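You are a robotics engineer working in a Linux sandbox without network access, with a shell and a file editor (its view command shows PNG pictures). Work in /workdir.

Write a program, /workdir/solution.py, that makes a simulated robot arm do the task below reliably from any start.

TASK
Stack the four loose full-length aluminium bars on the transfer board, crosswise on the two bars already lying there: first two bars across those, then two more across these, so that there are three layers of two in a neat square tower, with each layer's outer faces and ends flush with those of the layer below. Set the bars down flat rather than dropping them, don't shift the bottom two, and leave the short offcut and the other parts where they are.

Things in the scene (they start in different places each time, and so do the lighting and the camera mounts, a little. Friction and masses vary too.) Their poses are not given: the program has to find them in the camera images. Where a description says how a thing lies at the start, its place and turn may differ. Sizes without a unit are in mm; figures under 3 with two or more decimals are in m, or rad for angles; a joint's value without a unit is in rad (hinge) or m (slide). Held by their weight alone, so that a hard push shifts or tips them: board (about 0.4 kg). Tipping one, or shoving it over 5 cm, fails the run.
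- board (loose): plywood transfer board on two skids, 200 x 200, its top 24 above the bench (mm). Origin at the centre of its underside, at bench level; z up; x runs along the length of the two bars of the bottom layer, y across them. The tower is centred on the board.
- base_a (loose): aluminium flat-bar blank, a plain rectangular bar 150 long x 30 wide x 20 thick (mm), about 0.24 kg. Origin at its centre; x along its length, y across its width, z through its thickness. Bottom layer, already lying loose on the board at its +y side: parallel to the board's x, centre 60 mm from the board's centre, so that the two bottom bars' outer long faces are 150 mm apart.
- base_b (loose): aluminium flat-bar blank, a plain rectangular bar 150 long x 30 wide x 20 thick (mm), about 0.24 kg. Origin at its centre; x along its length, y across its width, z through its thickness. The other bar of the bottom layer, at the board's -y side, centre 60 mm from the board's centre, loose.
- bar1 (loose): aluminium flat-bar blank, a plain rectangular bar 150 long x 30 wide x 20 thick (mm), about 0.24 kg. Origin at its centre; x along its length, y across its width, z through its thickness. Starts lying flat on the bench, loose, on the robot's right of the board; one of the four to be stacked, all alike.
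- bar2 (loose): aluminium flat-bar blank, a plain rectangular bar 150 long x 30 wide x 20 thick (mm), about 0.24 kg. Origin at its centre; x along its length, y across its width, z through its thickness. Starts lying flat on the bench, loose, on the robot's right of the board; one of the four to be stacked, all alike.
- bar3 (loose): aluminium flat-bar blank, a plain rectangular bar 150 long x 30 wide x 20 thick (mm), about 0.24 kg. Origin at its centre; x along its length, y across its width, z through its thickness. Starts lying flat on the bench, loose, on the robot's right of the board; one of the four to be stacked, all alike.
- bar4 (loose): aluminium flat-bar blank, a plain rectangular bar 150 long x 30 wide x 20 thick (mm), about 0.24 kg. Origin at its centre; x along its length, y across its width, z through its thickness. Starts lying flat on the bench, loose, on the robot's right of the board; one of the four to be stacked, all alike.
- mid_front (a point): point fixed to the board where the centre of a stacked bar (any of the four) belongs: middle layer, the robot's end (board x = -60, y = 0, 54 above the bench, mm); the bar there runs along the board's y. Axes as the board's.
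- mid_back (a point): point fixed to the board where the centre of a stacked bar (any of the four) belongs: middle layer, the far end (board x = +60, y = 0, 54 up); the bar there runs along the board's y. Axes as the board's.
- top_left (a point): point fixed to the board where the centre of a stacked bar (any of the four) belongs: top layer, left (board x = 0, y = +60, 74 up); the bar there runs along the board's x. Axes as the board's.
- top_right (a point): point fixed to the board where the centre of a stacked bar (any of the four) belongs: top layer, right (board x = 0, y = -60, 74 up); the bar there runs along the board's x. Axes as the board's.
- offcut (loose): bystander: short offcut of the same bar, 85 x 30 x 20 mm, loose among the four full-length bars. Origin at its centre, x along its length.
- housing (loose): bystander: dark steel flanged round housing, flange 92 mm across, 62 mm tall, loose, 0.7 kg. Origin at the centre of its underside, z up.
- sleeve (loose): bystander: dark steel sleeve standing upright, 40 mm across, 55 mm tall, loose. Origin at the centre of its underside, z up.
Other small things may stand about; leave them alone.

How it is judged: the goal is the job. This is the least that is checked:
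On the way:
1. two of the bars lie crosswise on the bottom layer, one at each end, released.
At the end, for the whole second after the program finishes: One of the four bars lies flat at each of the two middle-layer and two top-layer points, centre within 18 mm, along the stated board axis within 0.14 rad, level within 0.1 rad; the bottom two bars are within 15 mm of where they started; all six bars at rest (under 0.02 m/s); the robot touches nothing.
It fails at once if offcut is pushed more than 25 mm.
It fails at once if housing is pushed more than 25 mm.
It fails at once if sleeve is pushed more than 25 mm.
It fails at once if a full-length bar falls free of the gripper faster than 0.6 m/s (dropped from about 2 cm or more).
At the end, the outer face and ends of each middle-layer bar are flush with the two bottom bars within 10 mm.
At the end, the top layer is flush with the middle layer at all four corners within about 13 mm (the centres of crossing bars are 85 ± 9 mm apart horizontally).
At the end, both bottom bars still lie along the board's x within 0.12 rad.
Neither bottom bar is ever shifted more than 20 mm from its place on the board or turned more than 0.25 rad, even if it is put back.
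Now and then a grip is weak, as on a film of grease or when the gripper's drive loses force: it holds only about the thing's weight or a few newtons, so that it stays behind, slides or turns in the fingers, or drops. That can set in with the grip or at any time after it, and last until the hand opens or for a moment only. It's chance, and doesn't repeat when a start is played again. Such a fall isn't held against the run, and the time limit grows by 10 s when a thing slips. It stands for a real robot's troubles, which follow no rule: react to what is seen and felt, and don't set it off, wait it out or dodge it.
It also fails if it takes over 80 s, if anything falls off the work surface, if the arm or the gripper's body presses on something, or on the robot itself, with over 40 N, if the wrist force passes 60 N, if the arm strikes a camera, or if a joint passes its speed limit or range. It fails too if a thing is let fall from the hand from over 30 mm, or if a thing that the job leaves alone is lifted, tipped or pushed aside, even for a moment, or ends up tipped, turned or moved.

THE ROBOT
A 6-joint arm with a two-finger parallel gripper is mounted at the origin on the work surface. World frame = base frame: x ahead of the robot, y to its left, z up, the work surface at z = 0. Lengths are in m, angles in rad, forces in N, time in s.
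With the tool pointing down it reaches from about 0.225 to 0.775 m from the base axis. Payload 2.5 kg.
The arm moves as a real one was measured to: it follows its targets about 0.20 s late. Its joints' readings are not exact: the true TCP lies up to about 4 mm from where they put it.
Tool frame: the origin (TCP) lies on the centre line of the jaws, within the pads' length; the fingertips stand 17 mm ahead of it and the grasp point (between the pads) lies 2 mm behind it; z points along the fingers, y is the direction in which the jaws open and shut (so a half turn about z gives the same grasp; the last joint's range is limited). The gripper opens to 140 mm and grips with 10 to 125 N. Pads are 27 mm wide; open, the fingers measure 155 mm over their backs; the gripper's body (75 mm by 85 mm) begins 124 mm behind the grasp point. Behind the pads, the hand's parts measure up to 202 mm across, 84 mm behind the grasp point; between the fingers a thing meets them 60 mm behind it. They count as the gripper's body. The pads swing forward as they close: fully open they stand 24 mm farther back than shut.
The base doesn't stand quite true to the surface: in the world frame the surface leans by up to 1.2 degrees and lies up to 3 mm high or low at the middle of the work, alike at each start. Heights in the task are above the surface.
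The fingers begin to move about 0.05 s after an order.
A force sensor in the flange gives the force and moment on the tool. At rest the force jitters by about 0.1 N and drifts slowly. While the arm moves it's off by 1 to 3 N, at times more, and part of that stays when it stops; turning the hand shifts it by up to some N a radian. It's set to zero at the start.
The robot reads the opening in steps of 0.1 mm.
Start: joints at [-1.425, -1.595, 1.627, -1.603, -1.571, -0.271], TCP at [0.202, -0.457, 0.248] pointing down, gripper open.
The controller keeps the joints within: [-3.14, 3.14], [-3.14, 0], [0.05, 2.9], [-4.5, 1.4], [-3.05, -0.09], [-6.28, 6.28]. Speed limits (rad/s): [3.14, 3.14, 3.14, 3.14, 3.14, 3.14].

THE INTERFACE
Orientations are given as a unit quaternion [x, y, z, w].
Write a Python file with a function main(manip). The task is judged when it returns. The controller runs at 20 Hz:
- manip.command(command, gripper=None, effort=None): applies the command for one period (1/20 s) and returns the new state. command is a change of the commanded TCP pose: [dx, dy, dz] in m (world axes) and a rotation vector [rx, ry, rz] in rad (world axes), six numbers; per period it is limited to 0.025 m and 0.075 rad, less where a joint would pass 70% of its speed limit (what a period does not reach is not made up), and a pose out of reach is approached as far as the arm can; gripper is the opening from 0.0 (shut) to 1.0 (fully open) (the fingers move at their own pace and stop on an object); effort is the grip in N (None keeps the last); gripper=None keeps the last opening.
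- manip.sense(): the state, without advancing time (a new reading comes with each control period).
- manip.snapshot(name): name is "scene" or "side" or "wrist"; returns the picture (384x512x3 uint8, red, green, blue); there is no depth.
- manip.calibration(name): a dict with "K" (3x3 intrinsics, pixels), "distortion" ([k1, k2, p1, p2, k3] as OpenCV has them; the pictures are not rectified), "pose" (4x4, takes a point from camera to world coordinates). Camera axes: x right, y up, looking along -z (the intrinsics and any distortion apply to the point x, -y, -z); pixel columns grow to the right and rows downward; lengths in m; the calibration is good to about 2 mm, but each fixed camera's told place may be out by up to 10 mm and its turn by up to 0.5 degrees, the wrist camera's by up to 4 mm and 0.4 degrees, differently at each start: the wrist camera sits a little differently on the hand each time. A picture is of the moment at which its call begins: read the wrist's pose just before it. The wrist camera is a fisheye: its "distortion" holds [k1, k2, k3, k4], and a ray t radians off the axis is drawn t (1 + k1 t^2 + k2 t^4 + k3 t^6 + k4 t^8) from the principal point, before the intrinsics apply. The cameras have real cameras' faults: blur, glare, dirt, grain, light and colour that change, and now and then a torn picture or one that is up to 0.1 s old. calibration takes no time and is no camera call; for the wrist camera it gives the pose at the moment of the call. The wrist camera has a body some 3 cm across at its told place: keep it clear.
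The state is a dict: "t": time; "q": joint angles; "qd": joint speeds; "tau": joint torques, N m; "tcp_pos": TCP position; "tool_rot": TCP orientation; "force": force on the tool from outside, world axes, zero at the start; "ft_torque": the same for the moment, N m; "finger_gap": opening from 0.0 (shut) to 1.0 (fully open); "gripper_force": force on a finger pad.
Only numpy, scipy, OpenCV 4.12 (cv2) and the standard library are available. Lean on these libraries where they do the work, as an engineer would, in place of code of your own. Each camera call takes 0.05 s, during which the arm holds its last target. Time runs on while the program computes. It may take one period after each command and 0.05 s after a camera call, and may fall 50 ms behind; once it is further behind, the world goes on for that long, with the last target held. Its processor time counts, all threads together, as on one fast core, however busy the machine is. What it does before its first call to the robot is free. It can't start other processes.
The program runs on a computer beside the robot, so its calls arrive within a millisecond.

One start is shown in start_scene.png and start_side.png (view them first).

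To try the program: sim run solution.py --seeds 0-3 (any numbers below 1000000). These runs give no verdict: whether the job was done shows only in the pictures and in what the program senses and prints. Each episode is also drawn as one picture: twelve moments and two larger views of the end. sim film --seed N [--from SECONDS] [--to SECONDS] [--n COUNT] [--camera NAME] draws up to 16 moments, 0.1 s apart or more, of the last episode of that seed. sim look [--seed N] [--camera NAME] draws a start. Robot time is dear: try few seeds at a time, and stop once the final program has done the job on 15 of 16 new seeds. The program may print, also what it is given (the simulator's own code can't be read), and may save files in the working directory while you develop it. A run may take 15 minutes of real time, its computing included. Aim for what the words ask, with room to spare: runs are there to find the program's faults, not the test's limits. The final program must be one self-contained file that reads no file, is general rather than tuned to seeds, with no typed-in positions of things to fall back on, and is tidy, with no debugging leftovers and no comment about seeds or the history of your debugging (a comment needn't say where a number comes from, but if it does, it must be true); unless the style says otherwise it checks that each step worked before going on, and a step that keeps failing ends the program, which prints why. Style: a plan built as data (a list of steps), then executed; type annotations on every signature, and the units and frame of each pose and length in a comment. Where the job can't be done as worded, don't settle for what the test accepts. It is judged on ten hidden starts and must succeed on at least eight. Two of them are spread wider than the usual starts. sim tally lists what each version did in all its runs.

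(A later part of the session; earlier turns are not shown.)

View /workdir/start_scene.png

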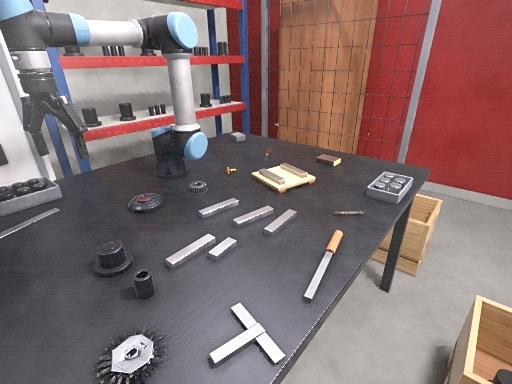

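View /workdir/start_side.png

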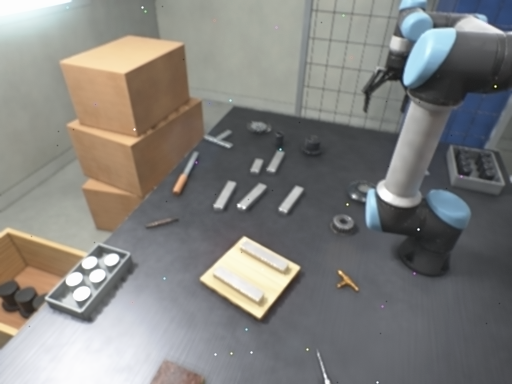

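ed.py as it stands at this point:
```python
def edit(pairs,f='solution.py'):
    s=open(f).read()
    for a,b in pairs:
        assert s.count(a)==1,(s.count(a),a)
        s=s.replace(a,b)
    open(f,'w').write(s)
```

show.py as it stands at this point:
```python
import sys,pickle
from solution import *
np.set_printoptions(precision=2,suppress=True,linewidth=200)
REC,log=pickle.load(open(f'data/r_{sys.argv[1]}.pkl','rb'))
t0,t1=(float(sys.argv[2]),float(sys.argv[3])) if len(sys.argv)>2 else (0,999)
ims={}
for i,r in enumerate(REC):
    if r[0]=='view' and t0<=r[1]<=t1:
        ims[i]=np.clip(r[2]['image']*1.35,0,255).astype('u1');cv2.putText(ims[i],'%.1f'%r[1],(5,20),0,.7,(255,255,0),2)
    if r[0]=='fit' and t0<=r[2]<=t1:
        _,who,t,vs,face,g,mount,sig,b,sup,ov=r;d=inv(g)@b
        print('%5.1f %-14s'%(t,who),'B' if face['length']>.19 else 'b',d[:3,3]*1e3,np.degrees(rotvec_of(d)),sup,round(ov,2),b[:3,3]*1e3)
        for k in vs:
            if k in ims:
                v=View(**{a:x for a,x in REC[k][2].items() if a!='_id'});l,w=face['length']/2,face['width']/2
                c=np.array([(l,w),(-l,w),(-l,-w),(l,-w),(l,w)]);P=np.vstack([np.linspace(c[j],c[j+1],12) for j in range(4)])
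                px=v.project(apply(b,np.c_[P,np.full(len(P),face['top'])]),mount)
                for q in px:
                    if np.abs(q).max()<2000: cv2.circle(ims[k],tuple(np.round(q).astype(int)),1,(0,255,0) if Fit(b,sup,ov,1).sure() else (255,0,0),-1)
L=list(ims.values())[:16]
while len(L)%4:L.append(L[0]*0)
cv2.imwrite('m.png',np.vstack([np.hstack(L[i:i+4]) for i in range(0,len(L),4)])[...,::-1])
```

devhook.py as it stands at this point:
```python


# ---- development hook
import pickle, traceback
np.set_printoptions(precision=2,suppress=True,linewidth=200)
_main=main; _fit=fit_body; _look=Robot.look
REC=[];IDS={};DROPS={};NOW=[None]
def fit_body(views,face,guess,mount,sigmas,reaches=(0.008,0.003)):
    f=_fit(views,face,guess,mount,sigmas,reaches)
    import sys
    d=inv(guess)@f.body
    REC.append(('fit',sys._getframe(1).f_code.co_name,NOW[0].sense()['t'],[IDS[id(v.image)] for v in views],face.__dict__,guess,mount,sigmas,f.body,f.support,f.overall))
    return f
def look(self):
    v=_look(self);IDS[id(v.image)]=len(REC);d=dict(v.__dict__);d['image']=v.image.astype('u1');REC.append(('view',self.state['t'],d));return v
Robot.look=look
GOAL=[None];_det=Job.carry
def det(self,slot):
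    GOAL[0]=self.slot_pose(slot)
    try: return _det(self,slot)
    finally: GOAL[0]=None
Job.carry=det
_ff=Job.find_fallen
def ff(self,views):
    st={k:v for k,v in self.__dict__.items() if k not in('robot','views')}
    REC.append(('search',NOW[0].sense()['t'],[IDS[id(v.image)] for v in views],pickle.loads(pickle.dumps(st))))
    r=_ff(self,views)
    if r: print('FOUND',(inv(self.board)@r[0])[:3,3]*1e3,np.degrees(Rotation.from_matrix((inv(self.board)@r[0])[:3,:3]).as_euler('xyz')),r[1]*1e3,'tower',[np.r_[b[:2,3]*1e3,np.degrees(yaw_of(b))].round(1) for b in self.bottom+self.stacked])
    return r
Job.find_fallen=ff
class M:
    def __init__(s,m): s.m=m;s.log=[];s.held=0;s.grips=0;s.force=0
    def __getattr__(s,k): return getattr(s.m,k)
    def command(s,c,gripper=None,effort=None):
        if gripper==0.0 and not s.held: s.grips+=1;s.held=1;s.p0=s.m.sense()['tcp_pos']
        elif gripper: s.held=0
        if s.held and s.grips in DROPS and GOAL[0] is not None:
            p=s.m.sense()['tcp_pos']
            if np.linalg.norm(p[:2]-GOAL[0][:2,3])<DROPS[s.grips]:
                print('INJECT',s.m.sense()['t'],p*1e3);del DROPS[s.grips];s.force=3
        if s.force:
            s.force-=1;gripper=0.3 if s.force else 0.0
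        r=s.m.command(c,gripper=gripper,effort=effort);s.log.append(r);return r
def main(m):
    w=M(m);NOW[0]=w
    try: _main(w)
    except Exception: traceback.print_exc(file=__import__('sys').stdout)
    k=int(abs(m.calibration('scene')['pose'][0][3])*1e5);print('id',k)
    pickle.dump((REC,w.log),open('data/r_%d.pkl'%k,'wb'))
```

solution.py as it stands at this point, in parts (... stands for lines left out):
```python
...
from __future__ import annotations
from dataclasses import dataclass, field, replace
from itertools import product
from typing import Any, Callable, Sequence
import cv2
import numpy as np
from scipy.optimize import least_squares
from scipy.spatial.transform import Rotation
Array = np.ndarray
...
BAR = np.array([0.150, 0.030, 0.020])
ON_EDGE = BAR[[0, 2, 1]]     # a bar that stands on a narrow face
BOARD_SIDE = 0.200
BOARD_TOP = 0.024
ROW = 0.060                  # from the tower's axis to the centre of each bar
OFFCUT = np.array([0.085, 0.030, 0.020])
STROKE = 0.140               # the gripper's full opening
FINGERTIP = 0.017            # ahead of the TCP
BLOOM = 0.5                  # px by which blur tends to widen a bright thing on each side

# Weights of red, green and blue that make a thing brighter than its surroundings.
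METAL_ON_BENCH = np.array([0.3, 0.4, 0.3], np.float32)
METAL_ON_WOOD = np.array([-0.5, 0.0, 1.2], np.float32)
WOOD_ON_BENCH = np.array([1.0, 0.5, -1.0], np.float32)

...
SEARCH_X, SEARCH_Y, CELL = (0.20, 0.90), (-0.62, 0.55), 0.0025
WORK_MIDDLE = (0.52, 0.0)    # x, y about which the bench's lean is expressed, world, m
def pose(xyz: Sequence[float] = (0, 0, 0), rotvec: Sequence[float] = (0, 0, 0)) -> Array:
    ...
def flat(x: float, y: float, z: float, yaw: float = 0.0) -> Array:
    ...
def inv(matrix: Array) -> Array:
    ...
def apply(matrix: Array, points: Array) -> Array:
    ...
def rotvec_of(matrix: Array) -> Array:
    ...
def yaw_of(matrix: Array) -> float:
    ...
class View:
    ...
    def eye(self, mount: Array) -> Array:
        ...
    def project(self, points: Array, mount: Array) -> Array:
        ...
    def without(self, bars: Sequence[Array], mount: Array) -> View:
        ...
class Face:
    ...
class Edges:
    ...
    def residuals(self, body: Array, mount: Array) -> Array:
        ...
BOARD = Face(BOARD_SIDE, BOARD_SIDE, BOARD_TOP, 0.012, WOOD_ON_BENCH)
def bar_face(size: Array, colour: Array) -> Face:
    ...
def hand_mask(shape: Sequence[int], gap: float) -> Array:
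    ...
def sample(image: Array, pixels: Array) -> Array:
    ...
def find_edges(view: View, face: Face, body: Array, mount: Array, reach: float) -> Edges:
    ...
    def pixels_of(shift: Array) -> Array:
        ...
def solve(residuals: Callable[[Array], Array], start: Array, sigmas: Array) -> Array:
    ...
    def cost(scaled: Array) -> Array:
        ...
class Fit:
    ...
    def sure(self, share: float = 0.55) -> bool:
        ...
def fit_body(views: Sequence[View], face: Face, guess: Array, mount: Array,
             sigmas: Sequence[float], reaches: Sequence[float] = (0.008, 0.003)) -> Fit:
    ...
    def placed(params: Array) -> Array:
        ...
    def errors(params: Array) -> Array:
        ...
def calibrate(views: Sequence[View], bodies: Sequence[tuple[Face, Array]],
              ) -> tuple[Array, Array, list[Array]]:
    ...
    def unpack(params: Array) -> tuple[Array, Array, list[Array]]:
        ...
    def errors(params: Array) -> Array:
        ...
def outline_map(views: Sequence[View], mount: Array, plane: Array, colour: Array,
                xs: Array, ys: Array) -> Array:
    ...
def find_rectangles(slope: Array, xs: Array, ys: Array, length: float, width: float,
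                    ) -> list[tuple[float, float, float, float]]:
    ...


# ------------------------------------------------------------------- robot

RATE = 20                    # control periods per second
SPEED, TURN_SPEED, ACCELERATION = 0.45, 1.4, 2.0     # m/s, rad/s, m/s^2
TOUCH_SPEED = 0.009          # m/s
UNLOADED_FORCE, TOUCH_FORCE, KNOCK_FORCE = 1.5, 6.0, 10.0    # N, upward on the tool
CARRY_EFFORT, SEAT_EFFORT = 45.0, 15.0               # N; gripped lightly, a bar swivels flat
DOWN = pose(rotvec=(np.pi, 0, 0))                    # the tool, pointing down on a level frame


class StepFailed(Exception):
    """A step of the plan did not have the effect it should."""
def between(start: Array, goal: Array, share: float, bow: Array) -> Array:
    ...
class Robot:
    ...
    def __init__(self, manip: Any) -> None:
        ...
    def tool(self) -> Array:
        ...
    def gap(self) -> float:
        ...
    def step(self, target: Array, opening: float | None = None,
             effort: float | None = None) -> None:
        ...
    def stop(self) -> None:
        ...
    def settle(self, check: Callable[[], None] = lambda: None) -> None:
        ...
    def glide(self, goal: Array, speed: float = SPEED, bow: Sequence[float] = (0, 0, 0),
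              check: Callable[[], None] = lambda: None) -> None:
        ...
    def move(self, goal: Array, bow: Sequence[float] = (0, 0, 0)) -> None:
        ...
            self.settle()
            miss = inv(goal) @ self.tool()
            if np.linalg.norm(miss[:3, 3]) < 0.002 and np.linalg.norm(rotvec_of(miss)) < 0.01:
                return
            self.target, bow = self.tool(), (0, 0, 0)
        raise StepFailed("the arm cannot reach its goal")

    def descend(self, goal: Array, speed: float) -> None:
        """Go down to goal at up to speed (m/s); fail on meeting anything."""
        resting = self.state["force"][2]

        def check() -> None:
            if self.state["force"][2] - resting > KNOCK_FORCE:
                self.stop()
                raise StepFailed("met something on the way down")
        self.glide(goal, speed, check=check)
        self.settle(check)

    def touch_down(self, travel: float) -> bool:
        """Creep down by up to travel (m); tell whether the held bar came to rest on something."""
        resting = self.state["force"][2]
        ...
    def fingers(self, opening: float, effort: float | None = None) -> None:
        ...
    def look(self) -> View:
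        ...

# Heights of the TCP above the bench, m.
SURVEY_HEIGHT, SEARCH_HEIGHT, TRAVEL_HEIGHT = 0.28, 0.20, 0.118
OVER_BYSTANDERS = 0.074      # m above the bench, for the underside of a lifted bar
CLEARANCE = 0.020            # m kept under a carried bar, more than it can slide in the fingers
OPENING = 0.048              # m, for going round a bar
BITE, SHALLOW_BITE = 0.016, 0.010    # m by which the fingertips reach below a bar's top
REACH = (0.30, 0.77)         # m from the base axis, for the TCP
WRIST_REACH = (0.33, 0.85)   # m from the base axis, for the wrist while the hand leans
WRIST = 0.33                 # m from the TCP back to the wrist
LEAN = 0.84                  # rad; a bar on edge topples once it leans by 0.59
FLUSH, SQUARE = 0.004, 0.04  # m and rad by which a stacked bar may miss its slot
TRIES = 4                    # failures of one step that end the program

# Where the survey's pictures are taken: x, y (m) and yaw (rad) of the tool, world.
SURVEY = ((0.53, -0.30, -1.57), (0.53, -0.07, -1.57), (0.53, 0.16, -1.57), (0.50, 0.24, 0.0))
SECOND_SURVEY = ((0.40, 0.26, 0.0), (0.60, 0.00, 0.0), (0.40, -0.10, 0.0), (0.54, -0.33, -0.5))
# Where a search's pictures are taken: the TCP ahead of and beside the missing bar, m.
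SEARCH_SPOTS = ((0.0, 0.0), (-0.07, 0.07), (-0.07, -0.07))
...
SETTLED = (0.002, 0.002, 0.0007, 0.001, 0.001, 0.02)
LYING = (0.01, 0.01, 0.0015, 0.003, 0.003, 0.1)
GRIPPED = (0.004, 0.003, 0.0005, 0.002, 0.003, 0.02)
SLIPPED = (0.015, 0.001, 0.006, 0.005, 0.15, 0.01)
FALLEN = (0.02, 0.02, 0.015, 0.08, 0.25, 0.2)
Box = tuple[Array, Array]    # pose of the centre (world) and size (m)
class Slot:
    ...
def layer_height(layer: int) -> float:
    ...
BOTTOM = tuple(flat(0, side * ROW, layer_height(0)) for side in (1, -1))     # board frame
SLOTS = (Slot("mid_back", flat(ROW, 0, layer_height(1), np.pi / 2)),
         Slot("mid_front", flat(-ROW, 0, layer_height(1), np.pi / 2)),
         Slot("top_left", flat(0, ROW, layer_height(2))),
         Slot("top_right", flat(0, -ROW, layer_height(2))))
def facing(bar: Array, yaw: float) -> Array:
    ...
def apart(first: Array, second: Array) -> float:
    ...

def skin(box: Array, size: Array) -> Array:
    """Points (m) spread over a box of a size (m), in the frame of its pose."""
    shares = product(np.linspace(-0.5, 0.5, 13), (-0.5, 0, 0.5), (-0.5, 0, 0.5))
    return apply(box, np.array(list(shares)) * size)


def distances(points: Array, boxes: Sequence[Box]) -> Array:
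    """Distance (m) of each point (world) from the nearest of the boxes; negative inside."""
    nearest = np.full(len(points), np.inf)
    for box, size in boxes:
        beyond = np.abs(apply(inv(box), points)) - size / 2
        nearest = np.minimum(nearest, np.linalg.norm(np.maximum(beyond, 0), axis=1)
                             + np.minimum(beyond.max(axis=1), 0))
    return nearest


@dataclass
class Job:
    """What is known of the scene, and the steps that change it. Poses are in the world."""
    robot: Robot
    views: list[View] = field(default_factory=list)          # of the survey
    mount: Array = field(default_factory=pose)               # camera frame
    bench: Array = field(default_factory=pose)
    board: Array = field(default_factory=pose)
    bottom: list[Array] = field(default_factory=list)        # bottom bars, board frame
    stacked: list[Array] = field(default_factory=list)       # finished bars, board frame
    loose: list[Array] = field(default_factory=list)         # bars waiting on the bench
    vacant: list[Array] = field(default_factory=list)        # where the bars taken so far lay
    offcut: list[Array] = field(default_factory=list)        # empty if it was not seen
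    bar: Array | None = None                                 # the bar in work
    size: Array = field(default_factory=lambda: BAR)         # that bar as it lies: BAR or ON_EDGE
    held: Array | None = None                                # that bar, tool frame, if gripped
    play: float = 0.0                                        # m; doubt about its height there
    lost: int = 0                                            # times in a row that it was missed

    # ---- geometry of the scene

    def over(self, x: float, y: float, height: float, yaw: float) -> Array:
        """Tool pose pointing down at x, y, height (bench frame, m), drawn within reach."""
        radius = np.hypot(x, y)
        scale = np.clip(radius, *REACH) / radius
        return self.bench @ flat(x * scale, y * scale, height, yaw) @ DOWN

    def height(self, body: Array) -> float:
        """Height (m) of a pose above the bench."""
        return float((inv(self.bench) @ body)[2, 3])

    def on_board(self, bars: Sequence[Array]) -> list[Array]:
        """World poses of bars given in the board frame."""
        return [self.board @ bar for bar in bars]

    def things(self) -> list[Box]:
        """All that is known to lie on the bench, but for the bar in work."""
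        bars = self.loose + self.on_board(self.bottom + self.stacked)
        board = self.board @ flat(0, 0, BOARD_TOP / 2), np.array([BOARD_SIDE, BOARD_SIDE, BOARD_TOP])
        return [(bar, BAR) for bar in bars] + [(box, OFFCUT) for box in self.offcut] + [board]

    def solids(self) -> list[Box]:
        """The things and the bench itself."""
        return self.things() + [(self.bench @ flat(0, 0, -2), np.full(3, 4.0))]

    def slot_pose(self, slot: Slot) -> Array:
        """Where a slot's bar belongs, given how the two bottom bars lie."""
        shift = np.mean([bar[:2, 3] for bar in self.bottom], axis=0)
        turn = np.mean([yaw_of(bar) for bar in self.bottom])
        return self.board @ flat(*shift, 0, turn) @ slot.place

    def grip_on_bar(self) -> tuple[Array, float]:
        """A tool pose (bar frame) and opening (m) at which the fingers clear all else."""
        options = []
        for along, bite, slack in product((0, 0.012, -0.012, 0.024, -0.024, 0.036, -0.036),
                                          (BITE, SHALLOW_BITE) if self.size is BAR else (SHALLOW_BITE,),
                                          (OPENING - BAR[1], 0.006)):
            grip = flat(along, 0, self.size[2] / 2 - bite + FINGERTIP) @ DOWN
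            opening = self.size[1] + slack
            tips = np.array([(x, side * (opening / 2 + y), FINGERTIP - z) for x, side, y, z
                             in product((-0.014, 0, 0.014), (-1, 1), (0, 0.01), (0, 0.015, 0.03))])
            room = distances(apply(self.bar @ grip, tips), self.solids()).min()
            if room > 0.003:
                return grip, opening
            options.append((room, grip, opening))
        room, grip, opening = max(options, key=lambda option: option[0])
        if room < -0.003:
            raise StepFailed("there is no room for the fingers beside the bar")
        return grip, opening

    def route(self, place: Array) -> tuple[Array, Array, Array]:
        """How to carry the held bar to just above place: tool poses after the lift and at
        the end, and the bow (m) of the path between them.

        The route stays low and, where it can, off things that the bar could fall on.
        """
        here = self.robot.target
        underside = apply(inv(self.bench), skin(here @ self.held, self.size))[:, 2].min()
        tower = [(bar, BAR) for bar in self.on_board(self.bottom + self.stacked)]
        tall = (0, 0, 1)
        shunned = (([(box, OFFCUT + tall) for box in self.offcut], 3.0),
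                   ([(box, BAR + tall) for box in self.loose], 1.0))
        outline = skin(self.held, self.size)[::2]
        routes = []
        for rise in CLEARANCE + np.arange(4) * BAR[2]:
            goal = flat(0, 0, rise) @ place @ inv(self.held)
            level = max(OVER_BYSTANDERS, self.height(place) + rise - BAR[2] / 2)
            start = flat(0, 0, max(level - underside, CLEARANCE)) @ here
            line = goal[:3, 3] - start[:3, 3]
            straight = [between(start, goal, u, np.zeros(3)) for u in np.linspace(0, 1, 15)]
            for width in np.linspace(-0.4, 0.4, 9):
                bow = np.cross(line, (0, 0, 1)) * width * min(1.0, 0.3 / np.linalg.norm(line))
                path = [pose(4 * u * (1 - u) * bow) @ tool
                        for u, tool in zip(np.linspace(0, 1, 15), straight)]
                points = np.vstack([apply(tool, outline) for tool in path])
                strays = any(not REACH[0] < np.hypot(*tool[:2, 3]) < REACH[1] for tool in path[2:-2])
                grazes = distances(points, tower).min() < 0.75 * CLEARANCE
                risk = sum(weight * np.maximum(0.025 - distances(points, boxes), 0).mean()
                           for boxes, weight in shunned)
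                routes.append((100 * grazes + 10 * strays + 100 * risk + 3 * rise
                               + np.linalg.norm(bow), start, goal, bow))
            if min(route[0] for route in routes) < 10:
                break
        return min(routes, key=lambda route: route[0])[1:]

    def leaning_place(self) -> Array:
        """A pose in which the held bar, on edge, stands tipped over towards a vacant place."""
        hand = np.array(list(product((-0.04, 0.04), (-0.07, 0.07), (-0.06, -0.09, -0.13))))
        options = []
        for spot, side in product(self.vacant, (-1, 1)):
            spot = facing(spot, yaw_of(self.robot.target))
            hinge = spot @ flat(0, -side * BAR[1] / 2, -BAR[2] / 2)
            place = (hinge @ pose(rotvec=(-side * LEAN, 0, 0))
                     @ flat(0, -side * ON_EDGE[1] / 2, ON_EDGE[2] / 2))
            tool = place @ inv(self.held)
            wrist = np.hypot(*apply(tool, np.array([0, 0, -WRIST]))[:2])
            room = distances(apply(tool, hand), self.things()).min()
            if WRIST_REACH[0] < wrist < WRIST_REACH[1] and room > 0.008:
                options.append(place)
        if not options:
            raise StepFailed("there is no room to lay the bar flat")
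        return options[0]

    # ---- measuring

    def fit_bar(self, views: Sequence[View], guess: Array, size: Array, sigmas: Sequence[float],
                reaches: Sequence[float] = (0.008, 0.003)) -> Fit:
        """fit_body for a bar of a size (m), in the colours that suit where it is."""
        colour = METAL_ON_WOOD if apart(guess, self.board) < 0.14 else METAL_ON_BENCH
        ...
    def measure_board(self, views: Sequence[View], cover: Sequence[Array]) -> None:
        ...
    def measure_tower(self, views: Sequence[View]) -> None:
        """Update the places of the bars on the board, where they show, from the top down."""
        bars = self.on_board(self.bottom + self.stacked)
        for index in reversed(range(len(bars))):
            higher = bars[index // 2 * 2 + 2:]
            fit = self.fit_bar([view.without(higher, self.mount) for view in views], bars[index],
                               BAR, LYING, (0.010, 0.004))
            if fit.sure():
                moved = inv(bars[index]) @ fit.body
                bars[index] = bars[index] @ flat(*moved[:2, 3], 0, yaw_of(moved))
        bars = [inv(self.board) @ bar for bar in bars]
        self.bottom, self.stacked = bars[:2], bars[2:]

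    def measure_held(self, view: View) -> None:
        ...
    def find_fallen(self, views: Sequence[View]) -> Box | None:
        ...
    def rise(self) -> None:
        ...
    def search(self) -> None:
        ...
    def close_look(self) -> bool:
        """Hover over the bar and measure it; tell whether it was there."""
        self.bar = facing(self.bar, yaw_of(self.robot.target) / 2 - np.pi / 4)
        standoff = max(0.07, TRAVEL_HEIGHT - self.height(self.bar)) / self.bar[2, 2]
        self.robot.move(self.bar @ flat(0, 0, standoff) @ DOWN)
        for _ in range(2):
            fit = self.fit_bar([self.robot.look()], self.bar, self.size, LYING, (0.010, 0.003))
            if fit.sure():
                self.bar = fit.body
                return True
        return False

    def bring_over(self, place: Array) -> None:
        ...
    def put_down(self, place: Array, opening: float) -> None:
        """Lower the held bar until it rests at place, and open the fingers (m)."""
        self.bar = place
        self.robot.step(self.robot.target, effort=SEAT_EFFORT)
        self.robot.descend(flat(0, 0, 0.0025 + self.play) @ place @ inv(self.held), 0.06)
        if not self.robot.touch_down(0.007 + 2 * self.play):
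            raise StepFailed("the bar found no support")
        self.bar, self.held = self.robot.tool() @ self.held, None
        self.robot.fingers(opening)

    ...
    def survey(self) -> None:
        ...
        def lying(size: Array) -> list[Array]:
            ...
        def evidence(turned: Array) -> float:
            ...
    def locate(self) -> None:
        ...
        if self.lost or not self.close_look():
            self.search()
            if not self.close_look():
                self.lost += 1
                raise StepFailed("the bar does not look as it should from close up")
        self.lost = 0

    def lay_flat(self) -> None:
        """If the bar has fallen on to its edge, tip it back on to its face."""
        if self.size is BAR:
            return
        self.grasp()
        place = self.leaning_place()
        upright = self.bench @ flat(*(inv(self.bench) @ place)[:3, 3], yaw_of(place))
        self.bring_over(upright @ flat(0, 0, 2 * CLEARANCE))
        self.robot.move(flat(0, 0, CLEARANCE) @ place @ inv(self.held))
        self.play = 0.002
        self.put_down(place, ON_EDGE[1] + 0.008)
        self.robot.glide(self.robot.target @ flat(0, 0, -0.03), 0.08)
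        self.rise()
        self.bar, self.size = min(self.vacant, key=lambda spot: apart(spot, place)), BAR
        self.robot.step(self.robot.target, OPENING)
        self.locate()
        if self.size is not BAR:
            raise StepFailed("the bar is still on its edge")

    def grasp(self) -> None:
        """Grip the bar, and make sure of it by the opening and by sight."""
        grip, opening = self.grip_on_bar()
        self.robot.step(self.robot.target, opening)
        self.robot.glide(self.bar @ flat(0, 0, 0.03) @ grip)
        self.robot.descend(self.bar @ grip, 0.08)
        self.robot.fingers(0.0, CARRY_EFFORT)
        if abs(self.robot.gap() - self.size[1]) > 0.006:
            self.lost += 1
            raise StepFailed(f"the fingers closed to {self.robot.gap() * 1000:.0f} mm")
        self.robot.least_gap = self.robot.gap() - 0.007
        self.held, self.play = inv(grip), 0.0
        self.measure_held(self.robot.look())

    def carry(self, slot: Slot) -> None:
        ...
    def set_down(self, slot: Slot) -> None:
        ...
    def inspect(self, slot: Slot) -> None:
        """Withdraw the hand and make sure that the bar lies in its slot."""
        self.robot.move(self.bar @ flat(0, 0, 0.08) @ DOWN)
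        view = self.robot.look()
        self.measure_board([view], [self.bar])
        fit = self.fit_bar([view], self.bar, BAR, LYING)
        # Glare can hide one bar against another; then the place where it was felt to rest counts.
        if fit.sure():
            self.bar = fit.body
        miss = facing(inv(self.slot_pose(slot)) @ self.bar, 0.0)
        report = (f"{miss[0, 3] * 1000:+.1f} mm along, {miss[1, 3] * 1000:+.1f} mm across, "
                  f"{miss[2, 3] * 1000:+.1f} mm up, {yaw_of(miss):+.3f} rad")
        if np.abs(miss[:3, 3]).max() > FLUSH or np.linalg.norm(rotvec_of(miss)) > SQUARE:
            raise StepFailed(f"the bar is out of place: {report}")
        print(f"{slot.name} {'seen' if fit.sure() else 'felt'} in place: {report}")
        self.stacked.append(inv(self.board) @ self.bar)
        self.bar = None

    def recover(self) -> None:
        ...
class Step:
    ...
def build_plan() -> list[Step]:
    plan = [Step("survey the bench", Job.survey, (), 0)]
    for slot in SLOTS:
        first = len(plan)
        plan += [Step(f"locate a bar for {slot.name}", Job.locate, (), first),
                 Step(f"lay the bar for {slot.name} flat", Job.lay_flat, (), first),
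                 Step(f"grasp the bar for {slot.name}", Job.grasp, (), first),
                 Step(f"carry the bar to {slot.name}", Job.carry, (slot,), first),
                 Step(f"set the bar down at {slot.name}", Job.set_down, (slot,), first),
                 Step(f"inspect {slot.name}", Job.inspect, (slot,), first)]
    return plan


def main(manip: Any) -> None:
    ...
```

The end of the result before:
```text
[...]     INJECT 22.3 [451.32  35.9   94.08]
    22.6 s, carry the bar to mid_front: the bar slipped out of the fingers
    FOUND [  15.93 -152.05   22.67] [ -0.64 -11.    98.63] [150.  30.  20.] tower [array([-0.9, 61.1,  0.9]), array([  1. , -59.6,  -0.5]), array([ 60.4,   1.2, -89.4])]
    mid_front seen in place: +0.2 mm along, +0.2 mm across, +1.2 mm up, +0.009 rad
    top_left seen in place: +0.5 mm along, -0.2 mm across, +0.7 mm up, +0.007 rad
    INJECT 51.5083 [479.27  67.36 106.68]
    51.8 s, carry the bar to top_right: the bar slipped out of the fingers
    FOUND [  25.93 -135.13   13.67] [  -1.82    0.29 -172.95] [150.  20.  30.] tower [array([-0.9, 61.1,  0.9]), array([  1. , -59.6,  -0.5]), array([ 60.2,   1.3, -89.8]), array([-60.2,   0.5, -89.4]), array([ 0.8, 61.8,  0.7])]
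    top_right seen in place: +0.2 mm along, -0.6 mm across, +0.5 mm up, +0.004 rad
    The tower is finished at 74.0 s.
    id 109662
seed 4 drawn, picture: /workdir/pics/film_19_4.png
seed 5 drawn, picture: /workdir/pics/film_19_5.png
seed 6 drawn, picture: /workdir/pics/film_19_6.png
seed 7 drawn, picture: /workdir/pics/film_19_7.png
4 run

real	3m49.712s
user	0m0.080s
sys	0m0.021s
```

```bash
cd /workdir; python3 - <<'E'
from ed import edit
s=open('solution.py').read()
a=s.index('    def grip_on_bar(');b=s.index('    def route(')
open('solution.py','w').write(s[:a]+'''    def room(self, tool: Array, opening: float) -> float:
        """The distance (m) from the fingers, at a tool pose and an opening (m), to all else."""
        points = [(x, side * (opening / 2 + out), FINGERTIP - back)
                  for x in (-0.014, 0, 0.014) for side in (-1, 1) for out, back in FINGER]
        return float(distances(apply(tool, np.array(points)), self.solids()).min())

    def grip_on(self, bar: Array) -> tuple[Array, float] | None:
        """A tool pose (bar frame) and opening (m) that fit the bar in work at this pose, if any."""
        bites = (BITE, SHALLOW_BITE) if self.size is BAR else (SHALLOW_BITE,)
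        for along, bite, slack in product((0, 0.012, -0.012, 0.024, -0.024, 0.036, -0.036),
                                          bites, (OPENING - BAR[1], 0.006)):
            grip = flat(along, 0, self.size[2] / 2 - bite + FINGERTIP) @ DOWN
            if self.room(bar @ grip, self.size[1] + slack) > FINGER_ROOM:
                return grip, self.size[1] + slack
        return None

'''+s[b:])
edit([
('''        grip, opening = self.grip_on_bar()
''','''        choice = self.grip_on(self.bar)
        if choice is None:
            raise StepFailed("there is no room for the fingers beside the bar")
        grip, opening = choice
'''),
('''    def lay_flat(self)''','''    def make_room(self) -> None:
        """If the bar lies too close to something to be gripped, push it clear lengthwise."""
        if self.grip_on(self.bar) is not None:
            return
        for travel in sorted(np.arange(-0.12, 0.121, 0.01), key=abs):
            sign = np.sign(travel)
            # Shut fingers behind the bar's end, before and after the push; bar frame.
            height = FINGERTIP + 0.005 - self.size[2] / 2
            before = flat(-sign * (BAR[0] / 2 + 0.022), 0, height) @ DOWN
            after = flat(travel + sign * 0.008, 0, 0) @ before
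            slid = self.bar @ flat(travel, 0, 0)
            if (distances(skin(slid, self.size), self.solids()).min() > -0.003
                    and min(self.room(self.bar @ tool, 0.0) for tool in (before, after)) > 0.002
                    and self.grip_on(slid @ flat(-sign * 0.008, 0, 0)) is not None):
                break
        else:
            raise StepFailed("the bar is hemmed in")
        self.robot.step(self.robot.target, 0.0)
        self.robot.move(self.bar @ flat(0, 0, TRAVEL_HEIGHT - self.height(self.bar)) @ before)
        self.robot.glide(self.bar @ flat(0, 0, 0.03) @ before)
        self.robot.advance(self.bar @ before, 0.06)
        self.robot.advance(self.bar @ after, 0.06)
        self.robot.glide(self.bar @ flat(-sign * 0.006, 0, 0) @ after)
        self.rise()
        self.robot.step(self.robot.target, OPENING)
        self.bar = slid
        self.locate()

    def lay_flat(self)'''),
('''    def descend(self, goal: Array, speed: float) -> None:
        """Go down to goal at up to speed (m/s); fail on meeting anything."""
        resting = self.state["force"][2]

        def check() -> None:
            if self.state["force"][2] - resting > KNOCK_FORCE:
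                self.stop()
                raise StepFailed("met something on the way down")
''','''    def advance(self, goal: Array, speed: float) -> None:
        """Go to goal at up to speed (m/s); fail if anything stands firmly in the way."""
        resting = np.array(self.state["force"])
        way = goal[:3, 3] - self.target[:3, 3]
        way /= np.linalg.norm(way) + 1e-9

        def check() -> None:
            if (resting - self.state["force"]) @ way > KNOCK_FORCE:
                self.stop()
                raise StepFailed("the hand met something in its way")
'''),
("self.robot.descend(flat(0, 0, 0.0025","self.robot.advance(flat(0, 0, 0.0025"),
("self.robot.descend(self.bar @ grip","self.robot.advance(self.bar @ grip"),
("# N, upward on the tool","# N, against the motion"),
('''                 Step(f"lay the bar''','''                 Step(f"make room round the bar for {slot.name}", Job.make_room, (), first),
                 Step(f"lay the bar'''),
("BLOOM = 0.5 ","# A finger's outline: (out from the pad's face, back from the tip).\nFINGER = ((0, 0), (0.01, 0), (0.01, 0.015), (0.01, 0.03), (0.016, 0.045), (0.022, 0.06),\n          (0.029, 0.075), (0.036, 0.09))\n\nBLOOM = 0.5 "),
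("REACH = (0.30, 0.77) ","FINGER_ROOM = 0.0025         # m kept between the fingers and anything but the bar\nREACH = (0.30, 0.77) "),
('''        if np.abs(miss[:3, 3]).max() > FLUSH or np.linalg.norm(rotvec_of(miss)) > SQUARE:''','''        if (np.any(np.abs(miss[:3, 3]) > FLUSH) or np.linalg.norm(rotvec_of(miss)) > SQUARE):'''),
("FLUSH, SQUARE = 0.004, 0.04  # m and rad by which a stacked bar may miss its slot","FLUSH = (0.004, 0.004, 0.008)        # m by which a stacked bar may miss its slot: x, y, z\nSQUARE = 0.04                # rad, likewise"),
])
edit([("if (np.any(np.abs(miss[:3, 3]) > FLUSH) or np.linalg.norm(rotvec_of(miss)) > SQUARE):","if np.any(np.abs(miss[:3, 3]) > FLUSH) or np.linalg.norm(rotvec_of(miss)) > SQUARE:")])
edit([("if gripper==0.0 and not s.held","if gripper==0.0 and effort and not s.held")],'devhook.py')
E
(cat solution.py devhook.py; echo "DROPS.update({2:0.24,5:0.15})") > dev.py; sim run dev.py --seeds 4 | cut -c1-250 > o1.txt; cat o1.txt; cat solution.py devhook.py > dev2.py; sim run dev2.py --seeds 8-15 | cut -c1-250
```

```text
seed 4: ran (56.23 s, 3.23 s of it while the program computed)
  peaks (forces smoothed over 0.04 s; joint_speed as a share of its limit): {'wrist_N': 11.29, 'joint_speed': 0.41}
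  printed:
    13.5 s, carry the bar to mid_back: the bar slipped out of the fingers
    INJECT 17.6417 [565.84  49.    89.77]
    17.9 s, carry the bar to mid_back: the bar slipped out of the fingers
    FOUND [ 146.71 -143.67   14.85] [-1.49  1.64 96.6 ] [150.  20.  30.] tower [array([-9.1, 58.9, -1.1]), array([  1.3, -58.9,  -0. ])]
    26.5 s, lay the bar for mid_back flat: there is no room to lay the bar flat
    34.4 s, lay the bar for mid_back flat: there is no room to lay the bar flat
    41.9 s, lay the bar for mid_back flat: there is no room to lay the bar flat
    49.5 s, lay the bar for mid_back flat: there is no room to lay the bar flat
    Giving up: 'lay the bar for mid_back flat' failed 4 times.
    id 111934
seed 4 drawn, picture: /workdir/pics/film_20_4.png
1 run
seed 8: ran (47.63 s, 1.23 s of it while the program computed)
  peaks (forces smoothed over 0.04 s; joint_speed as a share of its limit): {'wrist_N': 11.29, 'joint_speed': 0.5}
  printed:
    mid_back seen in place: -0.1 mm along, -0.1 mm across, +2.3 mm up, +0.001 rad
    mid_front seen in place: +0.2 mm along, -0.4 mm across, +1.7 mm up, +0.005 rad
    top_left seen in place: +0.1 mm along, -0.3 mm across, +1.8 mm up, +0.009 rad
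    top_right seen in place: +1.5 mm along, +0.2 mm across, +3.0 mm up, -0.007 rad
    The tower is finished at 46.3 s.
    id 113905
seed 9: ran (45.63 s, 1.73 s of it while the program computed)
  peaks (forces smoothed over 0.04 s; joint_speed as a share of its limit): {'wrist_N': 11.08, 'joint_speed': 0.6}
  printed:
    mid_back seen in place: +0.2 mm along, -0.3 mm across, +1.2 mm up, -0.002 rad
    mid_front seen in place: +0.3 mm along, -0.4 mm across, +1.4 mm up, -0.012 rad
    top_left seen in place: +0.6 mm along, -0.1 mm across, -0.7 mm up, -0.002 rad
    top_right seen in place: +0.3 mm along, +0.0 mm across, +0.6 mm up, +0.003 rad
    The tower is finished at 44.3 s.
    id 110863
seed 10: ran (45.1 s, 1.6 s of it while the program computed)
  peaks (forces smoothed over 0.04 s; joint_speed as a share of its limit): {'wrist_N': 9.82, 'joint_speed': 0.52}
  printed:
    mid_back seen in place: +0.6 mm along, -0.2 mm across, +3.2 mm up, +0.003 rad
    mid_front seen in place: +0.6 mm along, +0.1 mm across, +4.5 mm up, +0.004 rad
    top_left seen in place: -0.3 mm along, +0.2 mm across, +1.6 mm up, -0.002 rad
    top_right seen in place: -0.9 mm along, -0.0 mm across, -1.9 mm up, +0.012 rad
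    The tower is finished at 43.7 s.
    id 110672
seed 11: ran (48.68 s, 1.58 s of it while the program computed)
  peaks (forces smoothed over 0.04 s; joint_speed as a share of its limit): {'wrist_N': 14.53, 'joint_speed': 0.57}
  printed:
    mid_back seen in place: -0.1 mm along, -0.3 mm across, +2.3 mm up, +0.004 rad
    mid_front seen in place: -1.1 mm along, +0.0 mm across, +1.3 mm up, +0.003 rad
    top_left seen in place: +0.2 mm along, +0.4 mm across, +0.4 mm up, +0.002 rad
    top_right seen in place: +0.5 mm along, +0.2 mm across, -0.3 mm up, +0.002 rad
    The tower is finished at 47.3 s.
    id 109762
seed 12: ran (48.03 s, 1.43 s of it while the program computed)
  peaks (forces smoothed over 0.04 s; joint_speed as a share of its limit): {'wrist_N': 10.61, 'joint_speed': 0.49}
  printed:
    mid_back seen in place: +0.6 mm along, -0.4 mm across, +0.2 mm up, +0.004 rad
    mid_front seen in place: +0.6 mm along, -0.2 mm across, +0.1 mm up, +0.003 rad
    top_left seen in place: -0.2 mm along, +0.1 mm across, -0.4 mm up, +0.000 rad
    top_right seen in place: -0.2 mm along, +0.2 mm across, +0.5 mm up, +0.004 rad
    The tower is finished at 46.7 s.
    id 110946
seed 13: ran (46.1 s, 2.15 s of it while the program computed)
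  peaks (forces smoothed over 0.04 s; joint_speed as a share of its limit): {'wrist_N': 10.33, 'joint_speed': 0.41}
  printed:
    mid_back seen in place: +0.6 mm along, +0.0 mm across, -0.1 mm up, -0.002 rad
    mid_front seen in place: +0.4 mm along, -0.4 mm across, -1.1 mm up, +0.006 rad
    top_left seen in place: +0.1 mm along, +0.5 mm across, -0.8 mm up, -0.002 rad
    top_right seen in place: +0.1 mm along, +0.4 mm across, -1.0 mm up, +0.001 rad
    The tower is finished at 44.8 s.
    id 112590
seed 14: ran (49.92 s, 1.67 s of it while the program computed)
  peaks (forces smoothed over 0.04 s; joint_speed as a share of its limit): {'wrist_N': 10.56, 'joint_speed': 0.41}
  printed:
    mid_back seen in place: -0.7 mm along, -0.2 mm across, +2.9 mm up, +0.004 rad
    mid_front seen in place: +0.1 mm along, -0.3 mm across, +1.7 mm up, -0.005 rad
    top_left seen in place: +0.7 mm along, +0.5 mm across, +1.3 mm up, -0.001 rad
    top_right seen in place: +0.3 mm along, -0.4 mm across, -0.6 mm up, +0.002 rad
    The tower is finished at 48.5 s.
    id 112120
seed 15: ran (45.31 s, 1.21 s of it while the program computed)
  peaks (forces smoothed over 0.04 s; joint_speed as a share of its limit): {'wrist_N': 11.02, 'joint_speed': 0.54}
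  printed:
    mid_back seen in place: +0.4 mm along, -0.2 mm across, +0.8 mm up, +0.005 rad
    mid_front seen in place: +0.3 mm along, +0.2 mm across, +1.1 mm up, +0.009 rad
    top_left seen in place: -0.4 mm along, -0.3 mm across, +2.8 mm up, +0.015 rad
    top_right seen in place: -0.0 mm along, -0.1 mm across, +1.7 mm up, +0.009 rad
    The tower is finished at 44.0 s.
    id 110414
seed 8 drawn, picture: /workdir/pics/film_28_8.png
seed 9 drawn, picture: /workdir/pics/film_28_9.png
seed 10 drawn, picture: /workdir/pics/film_28_10.png
seed 11 drawn, picture: /workdir/pics/film_28_11.png
seed 12 drawn, picture: /workdir/pics/film_28_12.png
seed 13 drawn, picture: /workdir/pics/film_28_13.png
seed 14 drawn, picture: /workdir/pics/film_28_14.png
seed 15 drawn, picture: /workdir/pics/film_28_15.png
8 run
```

```bash
cd /workdir; python3 show.py 111934 17 22.8 | cut -c1-150 | head -8
```

View /workdir/m.png

View /workdir/pics/film_28_10.png

```text
 22.0 measure_board  B [-0.26 -0.12 -0.47] [ 0.01 -0.01  0.02] [0.96 1.   0.57 1.  ] 0.93 [529.66 311.1    1.39]
 22.1 fit_bar        b [ 0.06  0.83 -1.72] [-0.   -0.02  0.05] [1. 1. 1. 0.] 1.0 [506.96 256.43  33.66]
 22.1 fit_bar        b [-9.61 -1.05  0.11] [-0.    0.   -0.35] [0.   1.   0.67 0.  ] 0.77 [545.96 368.09  36.55]
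```

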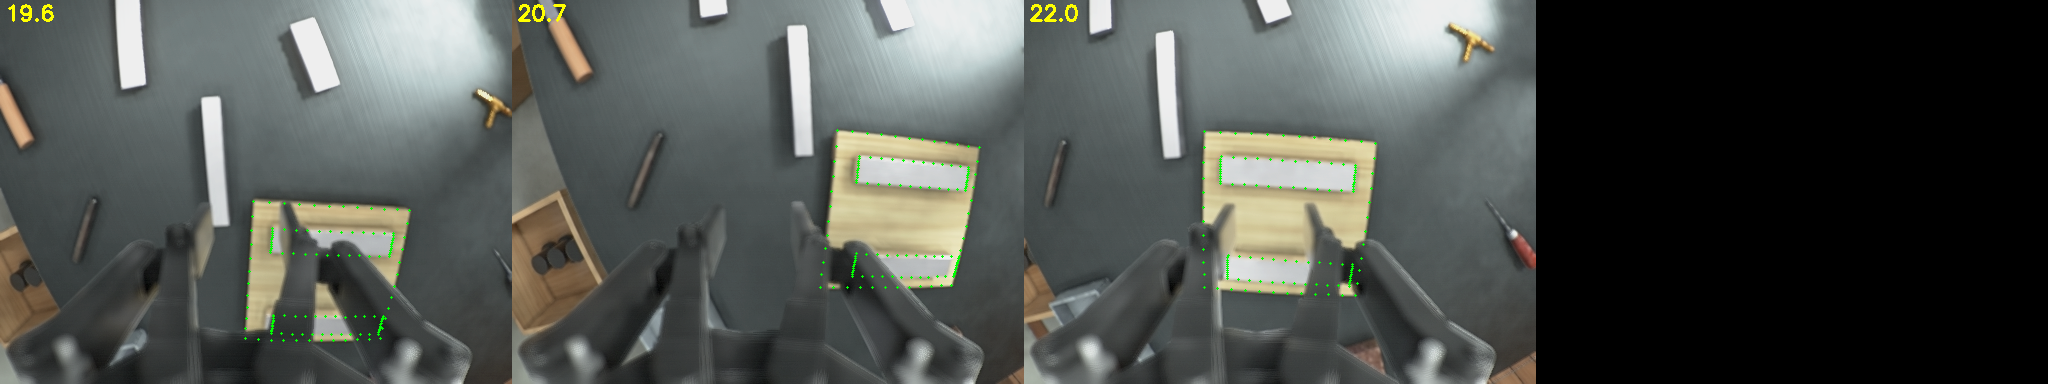

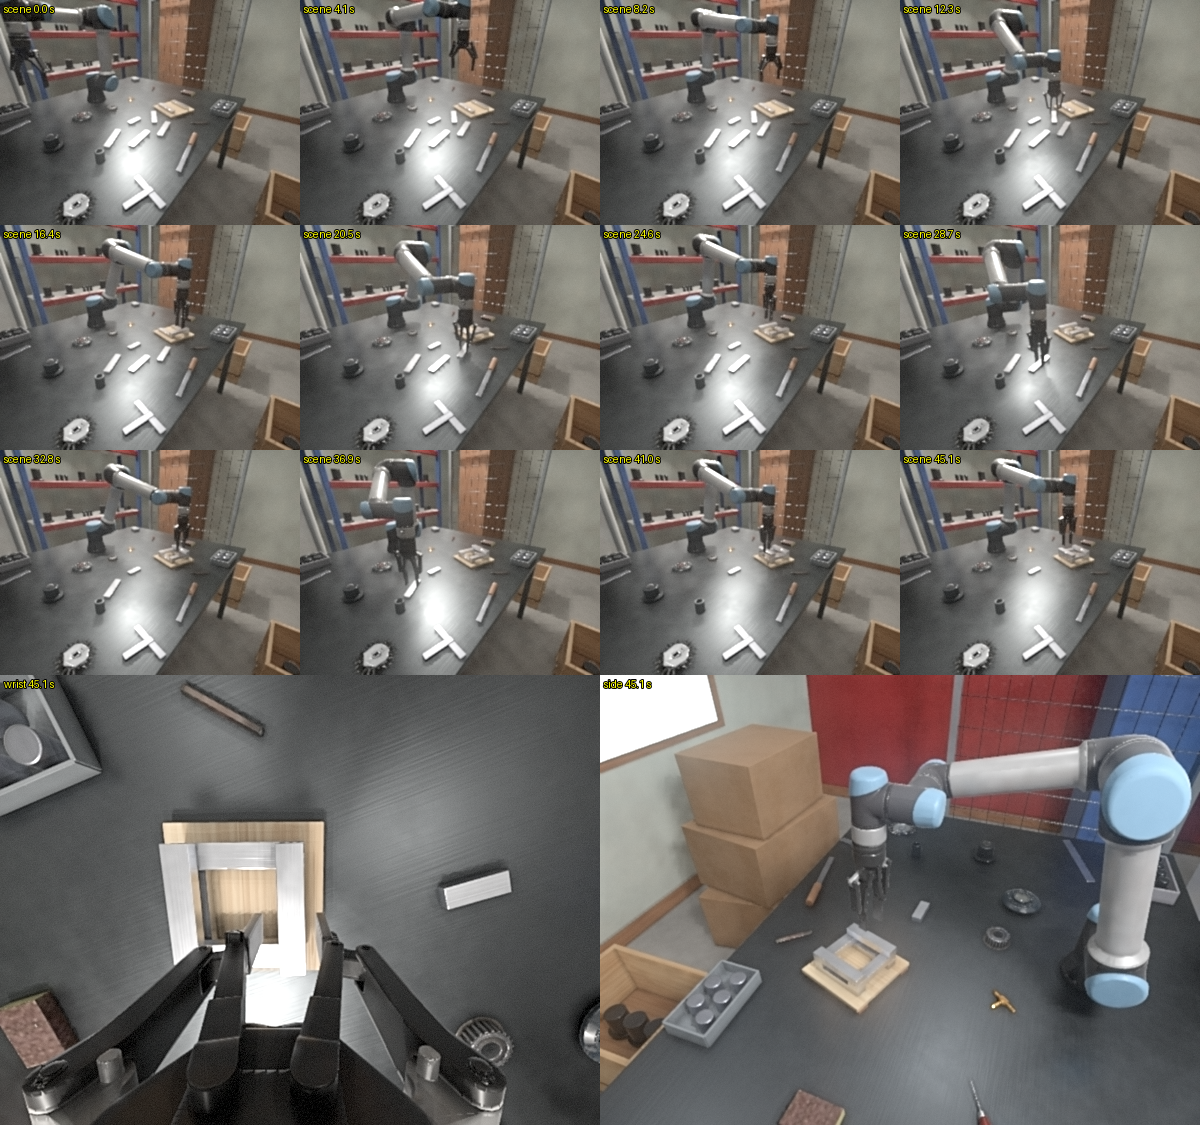

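```bash
cd /workdir; python3 - <<'E'
from ed import edit
s=open('solution.py').read()
a=s.index('    def leaning_place(');b=s.index('    # ---- measuring')
open('solution.py','w').write(s[:a]+'''    def toppling_place(self) -> tuple[Array, Array]:
        """Where to stand the held bar, leaning off its edge, and where it will then lie flat."""
        for turn, across, along, origin, side in product(
                (0, 0.5, -0.5, 1.0, -1.0), (0, 0.025, -0.025), (0, 0.03, -0.03),
                self.vacant, (-1, 1)):
            spot = facing(origin @ flat(along, across, 0, turn), yaw_of(self.robot.target))
            hinge = spot @ flat(0, -side * BAR[1] / 2, -BAR[2] / 2)
            place = (hinge @ pose(rotvec=(-side * LEAN, 0, 0))
                     @ flat(0, -side * ON_EDGE[1] / 2, ON_EDGE[2] / 2))
            tool = place @ inv(self.held)
            wrist = np.hypot(*apply(tool, np.array([0, 0, -WRIST]))[:2])
            if (WRIST_REACH[0] < wrist < WRIST_REACH[1]
                    and distances(skin(spot, BAR + (0, 0.03, 0)), self.things()).min() > 0.01
                    and distances(finger_points(tool, BAR[1]), self.things()).min() > 0.01):
                return place, spot
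        raise StepFailed("there is no room to lay the bar flat")

'''+s[b:])
edit([
('''        points = [(x, side * (opening / 2 + out), FINGERTIP - back)
                  for x in (-0.014, 0, 0.014) for side in (-1, 1) for out, back in FINGER]
        return float(distances(apply(tool, np.array(points)), self.solids()).min())
''','''        return float(distances(finger_points(tool, opening), self.solids()).min())
'''),
('''def distances(''','''def finger_points(tool: Array, opening: float) -> Array:
    """Points (world, m) on the outside of the fingers, at a tool pose (world) and opening (m)."""
    return apply(tool, np.array([(x, side * (opening / 2 + out), FINGERTIP - back)
                                 for x, side, (out, back)
                                 in product((-0.014, 0, 0.014), (-1, 1), FINGER)]))


def distances('''),
("(0.029, 0.075), (0.036, 0.09))","(0.029, 0.075), (0.036, 0.09), (0.046, 0.12), (0.055, 0.15))"),
("place = self.leaning_place()","place, spot = self.toppling_place()"),
("self.bar, self.size = min(self.vacant, key=lambda spot: apart(spot, place)), BAR","self.bar, self.size = spot, BAR"),
('''            if fit.sure():
                moved = inv(bars[index]) @ fit.body
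''','''            # One end alone is too easily mistaken for the board's rim to prove a real shift.
            if fit.sure() and (fit.support[:2].min() > 0.5 or apart(fit.body, bars[index]) < 0.004):
                moved = inv(bars[index]) @ fit.body
'''),
("        self.stacked.append(inv(self.board) @ self.bar)\n","        self.stacked.append(inv(self.board) @ self.slot_pose(slot)\n                            @ flat(*miss[:2, 3], 0, yaw_of(miss)))\n"),
])
# inject by slot rather than by grip count
edit([("if s.held and s.grips in DROPS and GOAL[0] is not None:","if s.held and GOAL[0] is not None and CUR[0] in DROPS:"),
("<DROPS[s.grips]","<DROPS[CUR[0]]"),("del DROPS[s.grips]","del DROPS[CUR[0]]"),
("    GOAL[0]=self.slot_pose(slot)","    GOAL[0]=self.slot_pose(slot);CUR[0]=slot.name"),("GOAL=[None];","GOAL=[None];CUR=[None];")],'devhook.py')
E
(cat solution.py devhook.py; echo "DROPS.update({'mid_back':0.24,'top_right':0.15})") > dev.py; sim run dev.py --seeds 4 | cut -c1-250 ;  (cat solution.py devhook.py; echo "DROPS.update({'mid_front':0.08,'top_right':0.13})") > dev.py;  sim run dev.py --seeds 16-18 | cut -c1-250
```

```text
seed 4: stopped at 80.00 s: out of time (80.0 s, 2.97 s of it while the program computed)
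  peaks (forces smoothed over 0.04 s; joint_speed as a share of its limit): {'wrist_N': 10.63, 'joint_speed': 0.56}
  printed:
    INJECT 13.6667 [566.71  48.65  89.82]
    13.9 s, carry the bar to mid_back: the bar slipped out of the fingers
    FOUND [ 146.6  -143.05   15.3 ] [-0.66  1.75 97.61] [150.  20.  30.] tower [array([ 0.6, 59.8, -0.7]), array([  1.2, -58.9,   0.1])]
    mid_back seen in place: -0.2 mm along, -0.5 mm across, -1.4 mm up, +0.005 rad
    mid_front seen in place: +0.5 mm along, -0.2 mm across, +1.7 mm up, +0.005 rad
    top_left seen in place: +0.1 mm along, -0.1 mm across, -1.0 mm up, +0.002 rad
    INJECT 62.5583 [533.78 116.54 104.5 ]
    62.8 s, carry the bar to top_right: the bar slipped out of the fingers
    FOUND [  44.27 -119.17    8.73] [ -2.     0.58 177.71] [150.  30.  20.] tower [array([ 0.6, 59.8, -0.7]), array([  1.2, -58.9,   0.1]), array([61.9, -0.6, 89.9]), array([-57.4,   0.9,  89.3]), array([ 2. , 60.9, -0.3])]
seed 4 drawn, picture: /workdir/pics/film_29_4.png
1 run
seed 16: stopped at 80.00 s: out of time (80.0 s, 8.22 s of it while the program computed)
  peaks (forces smoothed over 0.04 s; joint_speed as a share of its limit): {'wrist_N': 10.23, 'joint_speed': 0.61}
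  printed:
    mid_back seen in place: -0.4 mm along, -0.1 mm across, +2.1 mm up, +0.005 rad
    INJECT 22.35 [457.64 200.74  91.31]
    22.6 s, carry the bar to mid_front: the bar slipped out of the fingers
    26.7 s, locate a bar for mid_front: the bar is not to be seen
    FOUND [-5.17 55.87 79.53] [  -1.04  -15.81 -177.28] [150.  20.  30.] tower [array([ 1.3, 59.3,  0.1]), array([ -1.7, -58.7,   0.5]), array([59.5,  0. , 90.5])]
    35.7 s, locate a bar for mid_front: the bar does not look as it should from close up
    FOUND [-56.68 -31.3   52.75] [-0.59  7.07 89.2 ] [150.  30.  20.] tower [array([ 1.1, 58.7, -1. ]), array([ -1.7, -58.7,   0.5]), array([59.8, -0.7, 90.8])]
    mid_front seen in place: -2.8 mm along, -0.3 mm across, -1.6 mm up, +0.000 rad
    top_left seen in place: -0.2 mm along, -0.1 mm across, -1.2 mm up, +0.004 rad
    INJECT 66.5833 [464.83 100.6  108.24]
    66.8 s, carry the bar to top_right: the bar slipped out of the fingers
    FOUND [ -13.07 -137.36   12.96] [   2.95   -0.26 -177.04] [150.  20.  30.] tower [array([ 1.1, 58.7, -1. ]), array([ -1.7, -58.7,   0.5]), array([59.8,  0.4, 90.7]), array([-59.3,  -1.9,  89.9]), array([ 0.6, 60.7,  0.2])]
seed 17: stopped at 90.00 s: out of time (90.0 s, 4.51 s of it while the program computed)
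  peaks (forces smoothed over 0.04 s; joint_speed as a share of its limit): {'wrist_N': 18.68, 'joint_speed': 0.67}
  printed:
    mid_back seen in place: +0.2 mm along, -0.1 mm across, +1.8 mm up, +0.008 rad
    INJECT 22.975 [437.5   35.24  89.83]
    23.2 s, carry the bar to mid_front: the bar slipped out of the fingers
    FOUND [-61.63 -17.34  54.03] [ 0.79 -0.72 88.93] [150.  30.  20.] tower [array([-1.2, 59.7,  0.1]), array([  1.1, -62.4,   0.3]), array([59.5, -1.1, 90. ])]
    mid_front seen in place: -0.2 mm along, +0.2 mm across, +2.3 mm up, -0.000 rad
    42.0 s, set the bar down at top_left: the hand met something in its way
    55.2 s, set the bar down at top_left: the hand met something in its way
    65.3 s, carry the bar to top_left: the bar slipped out of the fingers
    top_left seen in place: +0.2 mm along, +0.1 mm across, +2.5 mm up, +0.002 rad
    INJECT 79.0333 [500.69 -97.65 112.97]
    79.3 s, carry the bar to top_right: the bar slipped out of the fingers
    FOUND [   5.17 -125.85    9.25] [   2.89   -0.39 -175.62] [150.  30.  20.] tower [array([-1.2, 59.7,  0.1]), array([  1.1, -62.4,   0.3]), array([59.2, -0.9, 90.2]), array([-60.7,  -1.7,  90.4]), array([-0.3, 58.7, -0.1])]
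seed 18: ran (76.45 s, 4.85 s of it while the program computed)
  peaks (forces smoothed over 0.04 s; joint_speed as a share of its limit): {'wrist_N': 9.4, 'joint_speed': 0.67}
  printed:
    mid_back seen in place: -0.1 mm along, -0.6 mm across, -1.4 mm up, -0.001 rad
    INJECT 23.3083 [529.77 249.74  90.4 ]
    23.6 s, carry the bar to mid_front: the bar slipped out of the fingers
    FOUND [-49.4  -19.11  52.82] [-1.08  2.12 92.76] [150.  30.  20.] tower [array([ 3.5, 60.5,  0.3]), array([ -0.4, -61.3,   0.5]), array([61.5, -0.4, 90.5])]
    mid_front seen in place: -0.9 mm along, -1.3 mm across, -0.5 mm up, -0.009 rad
    top_left seen in place: +0.5 mm along, +0.4 mm across, -0.1 mm up, +0.004 rad
    INJECT 51.75 [538.37 108.1  107.65]
    52.0 s, carry the bar to top_right: the bar slipped out of the fingers
    FOUND [  13.75 -131.21   13.55] [   1.78   -0.18 -167.99] [150.  20.  30.] tower [array([ 3.5, 60.5,  0.3]), array([ -0.4, -61.3,   0.5]), array([62.5, -0.2, 90.5]), array([-55.3,  -0.5,  89.8]), array([ 2.2, 59.8,  0.2])]
    top_right seen in place: +0.5 mm along, -0.1 mm across, +0.6 mm up, +0.004 rad
    The tower is finished at 75.1 s.
    id 111622
seed 16 drawn, picture: /workdir/pics/film_32_16.png
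seed 17 drawn, picture: /workdir/pics/film_32_17.png
seed 18 drawn, picture: /workdir/pics/film_32_18.png
3 run
```

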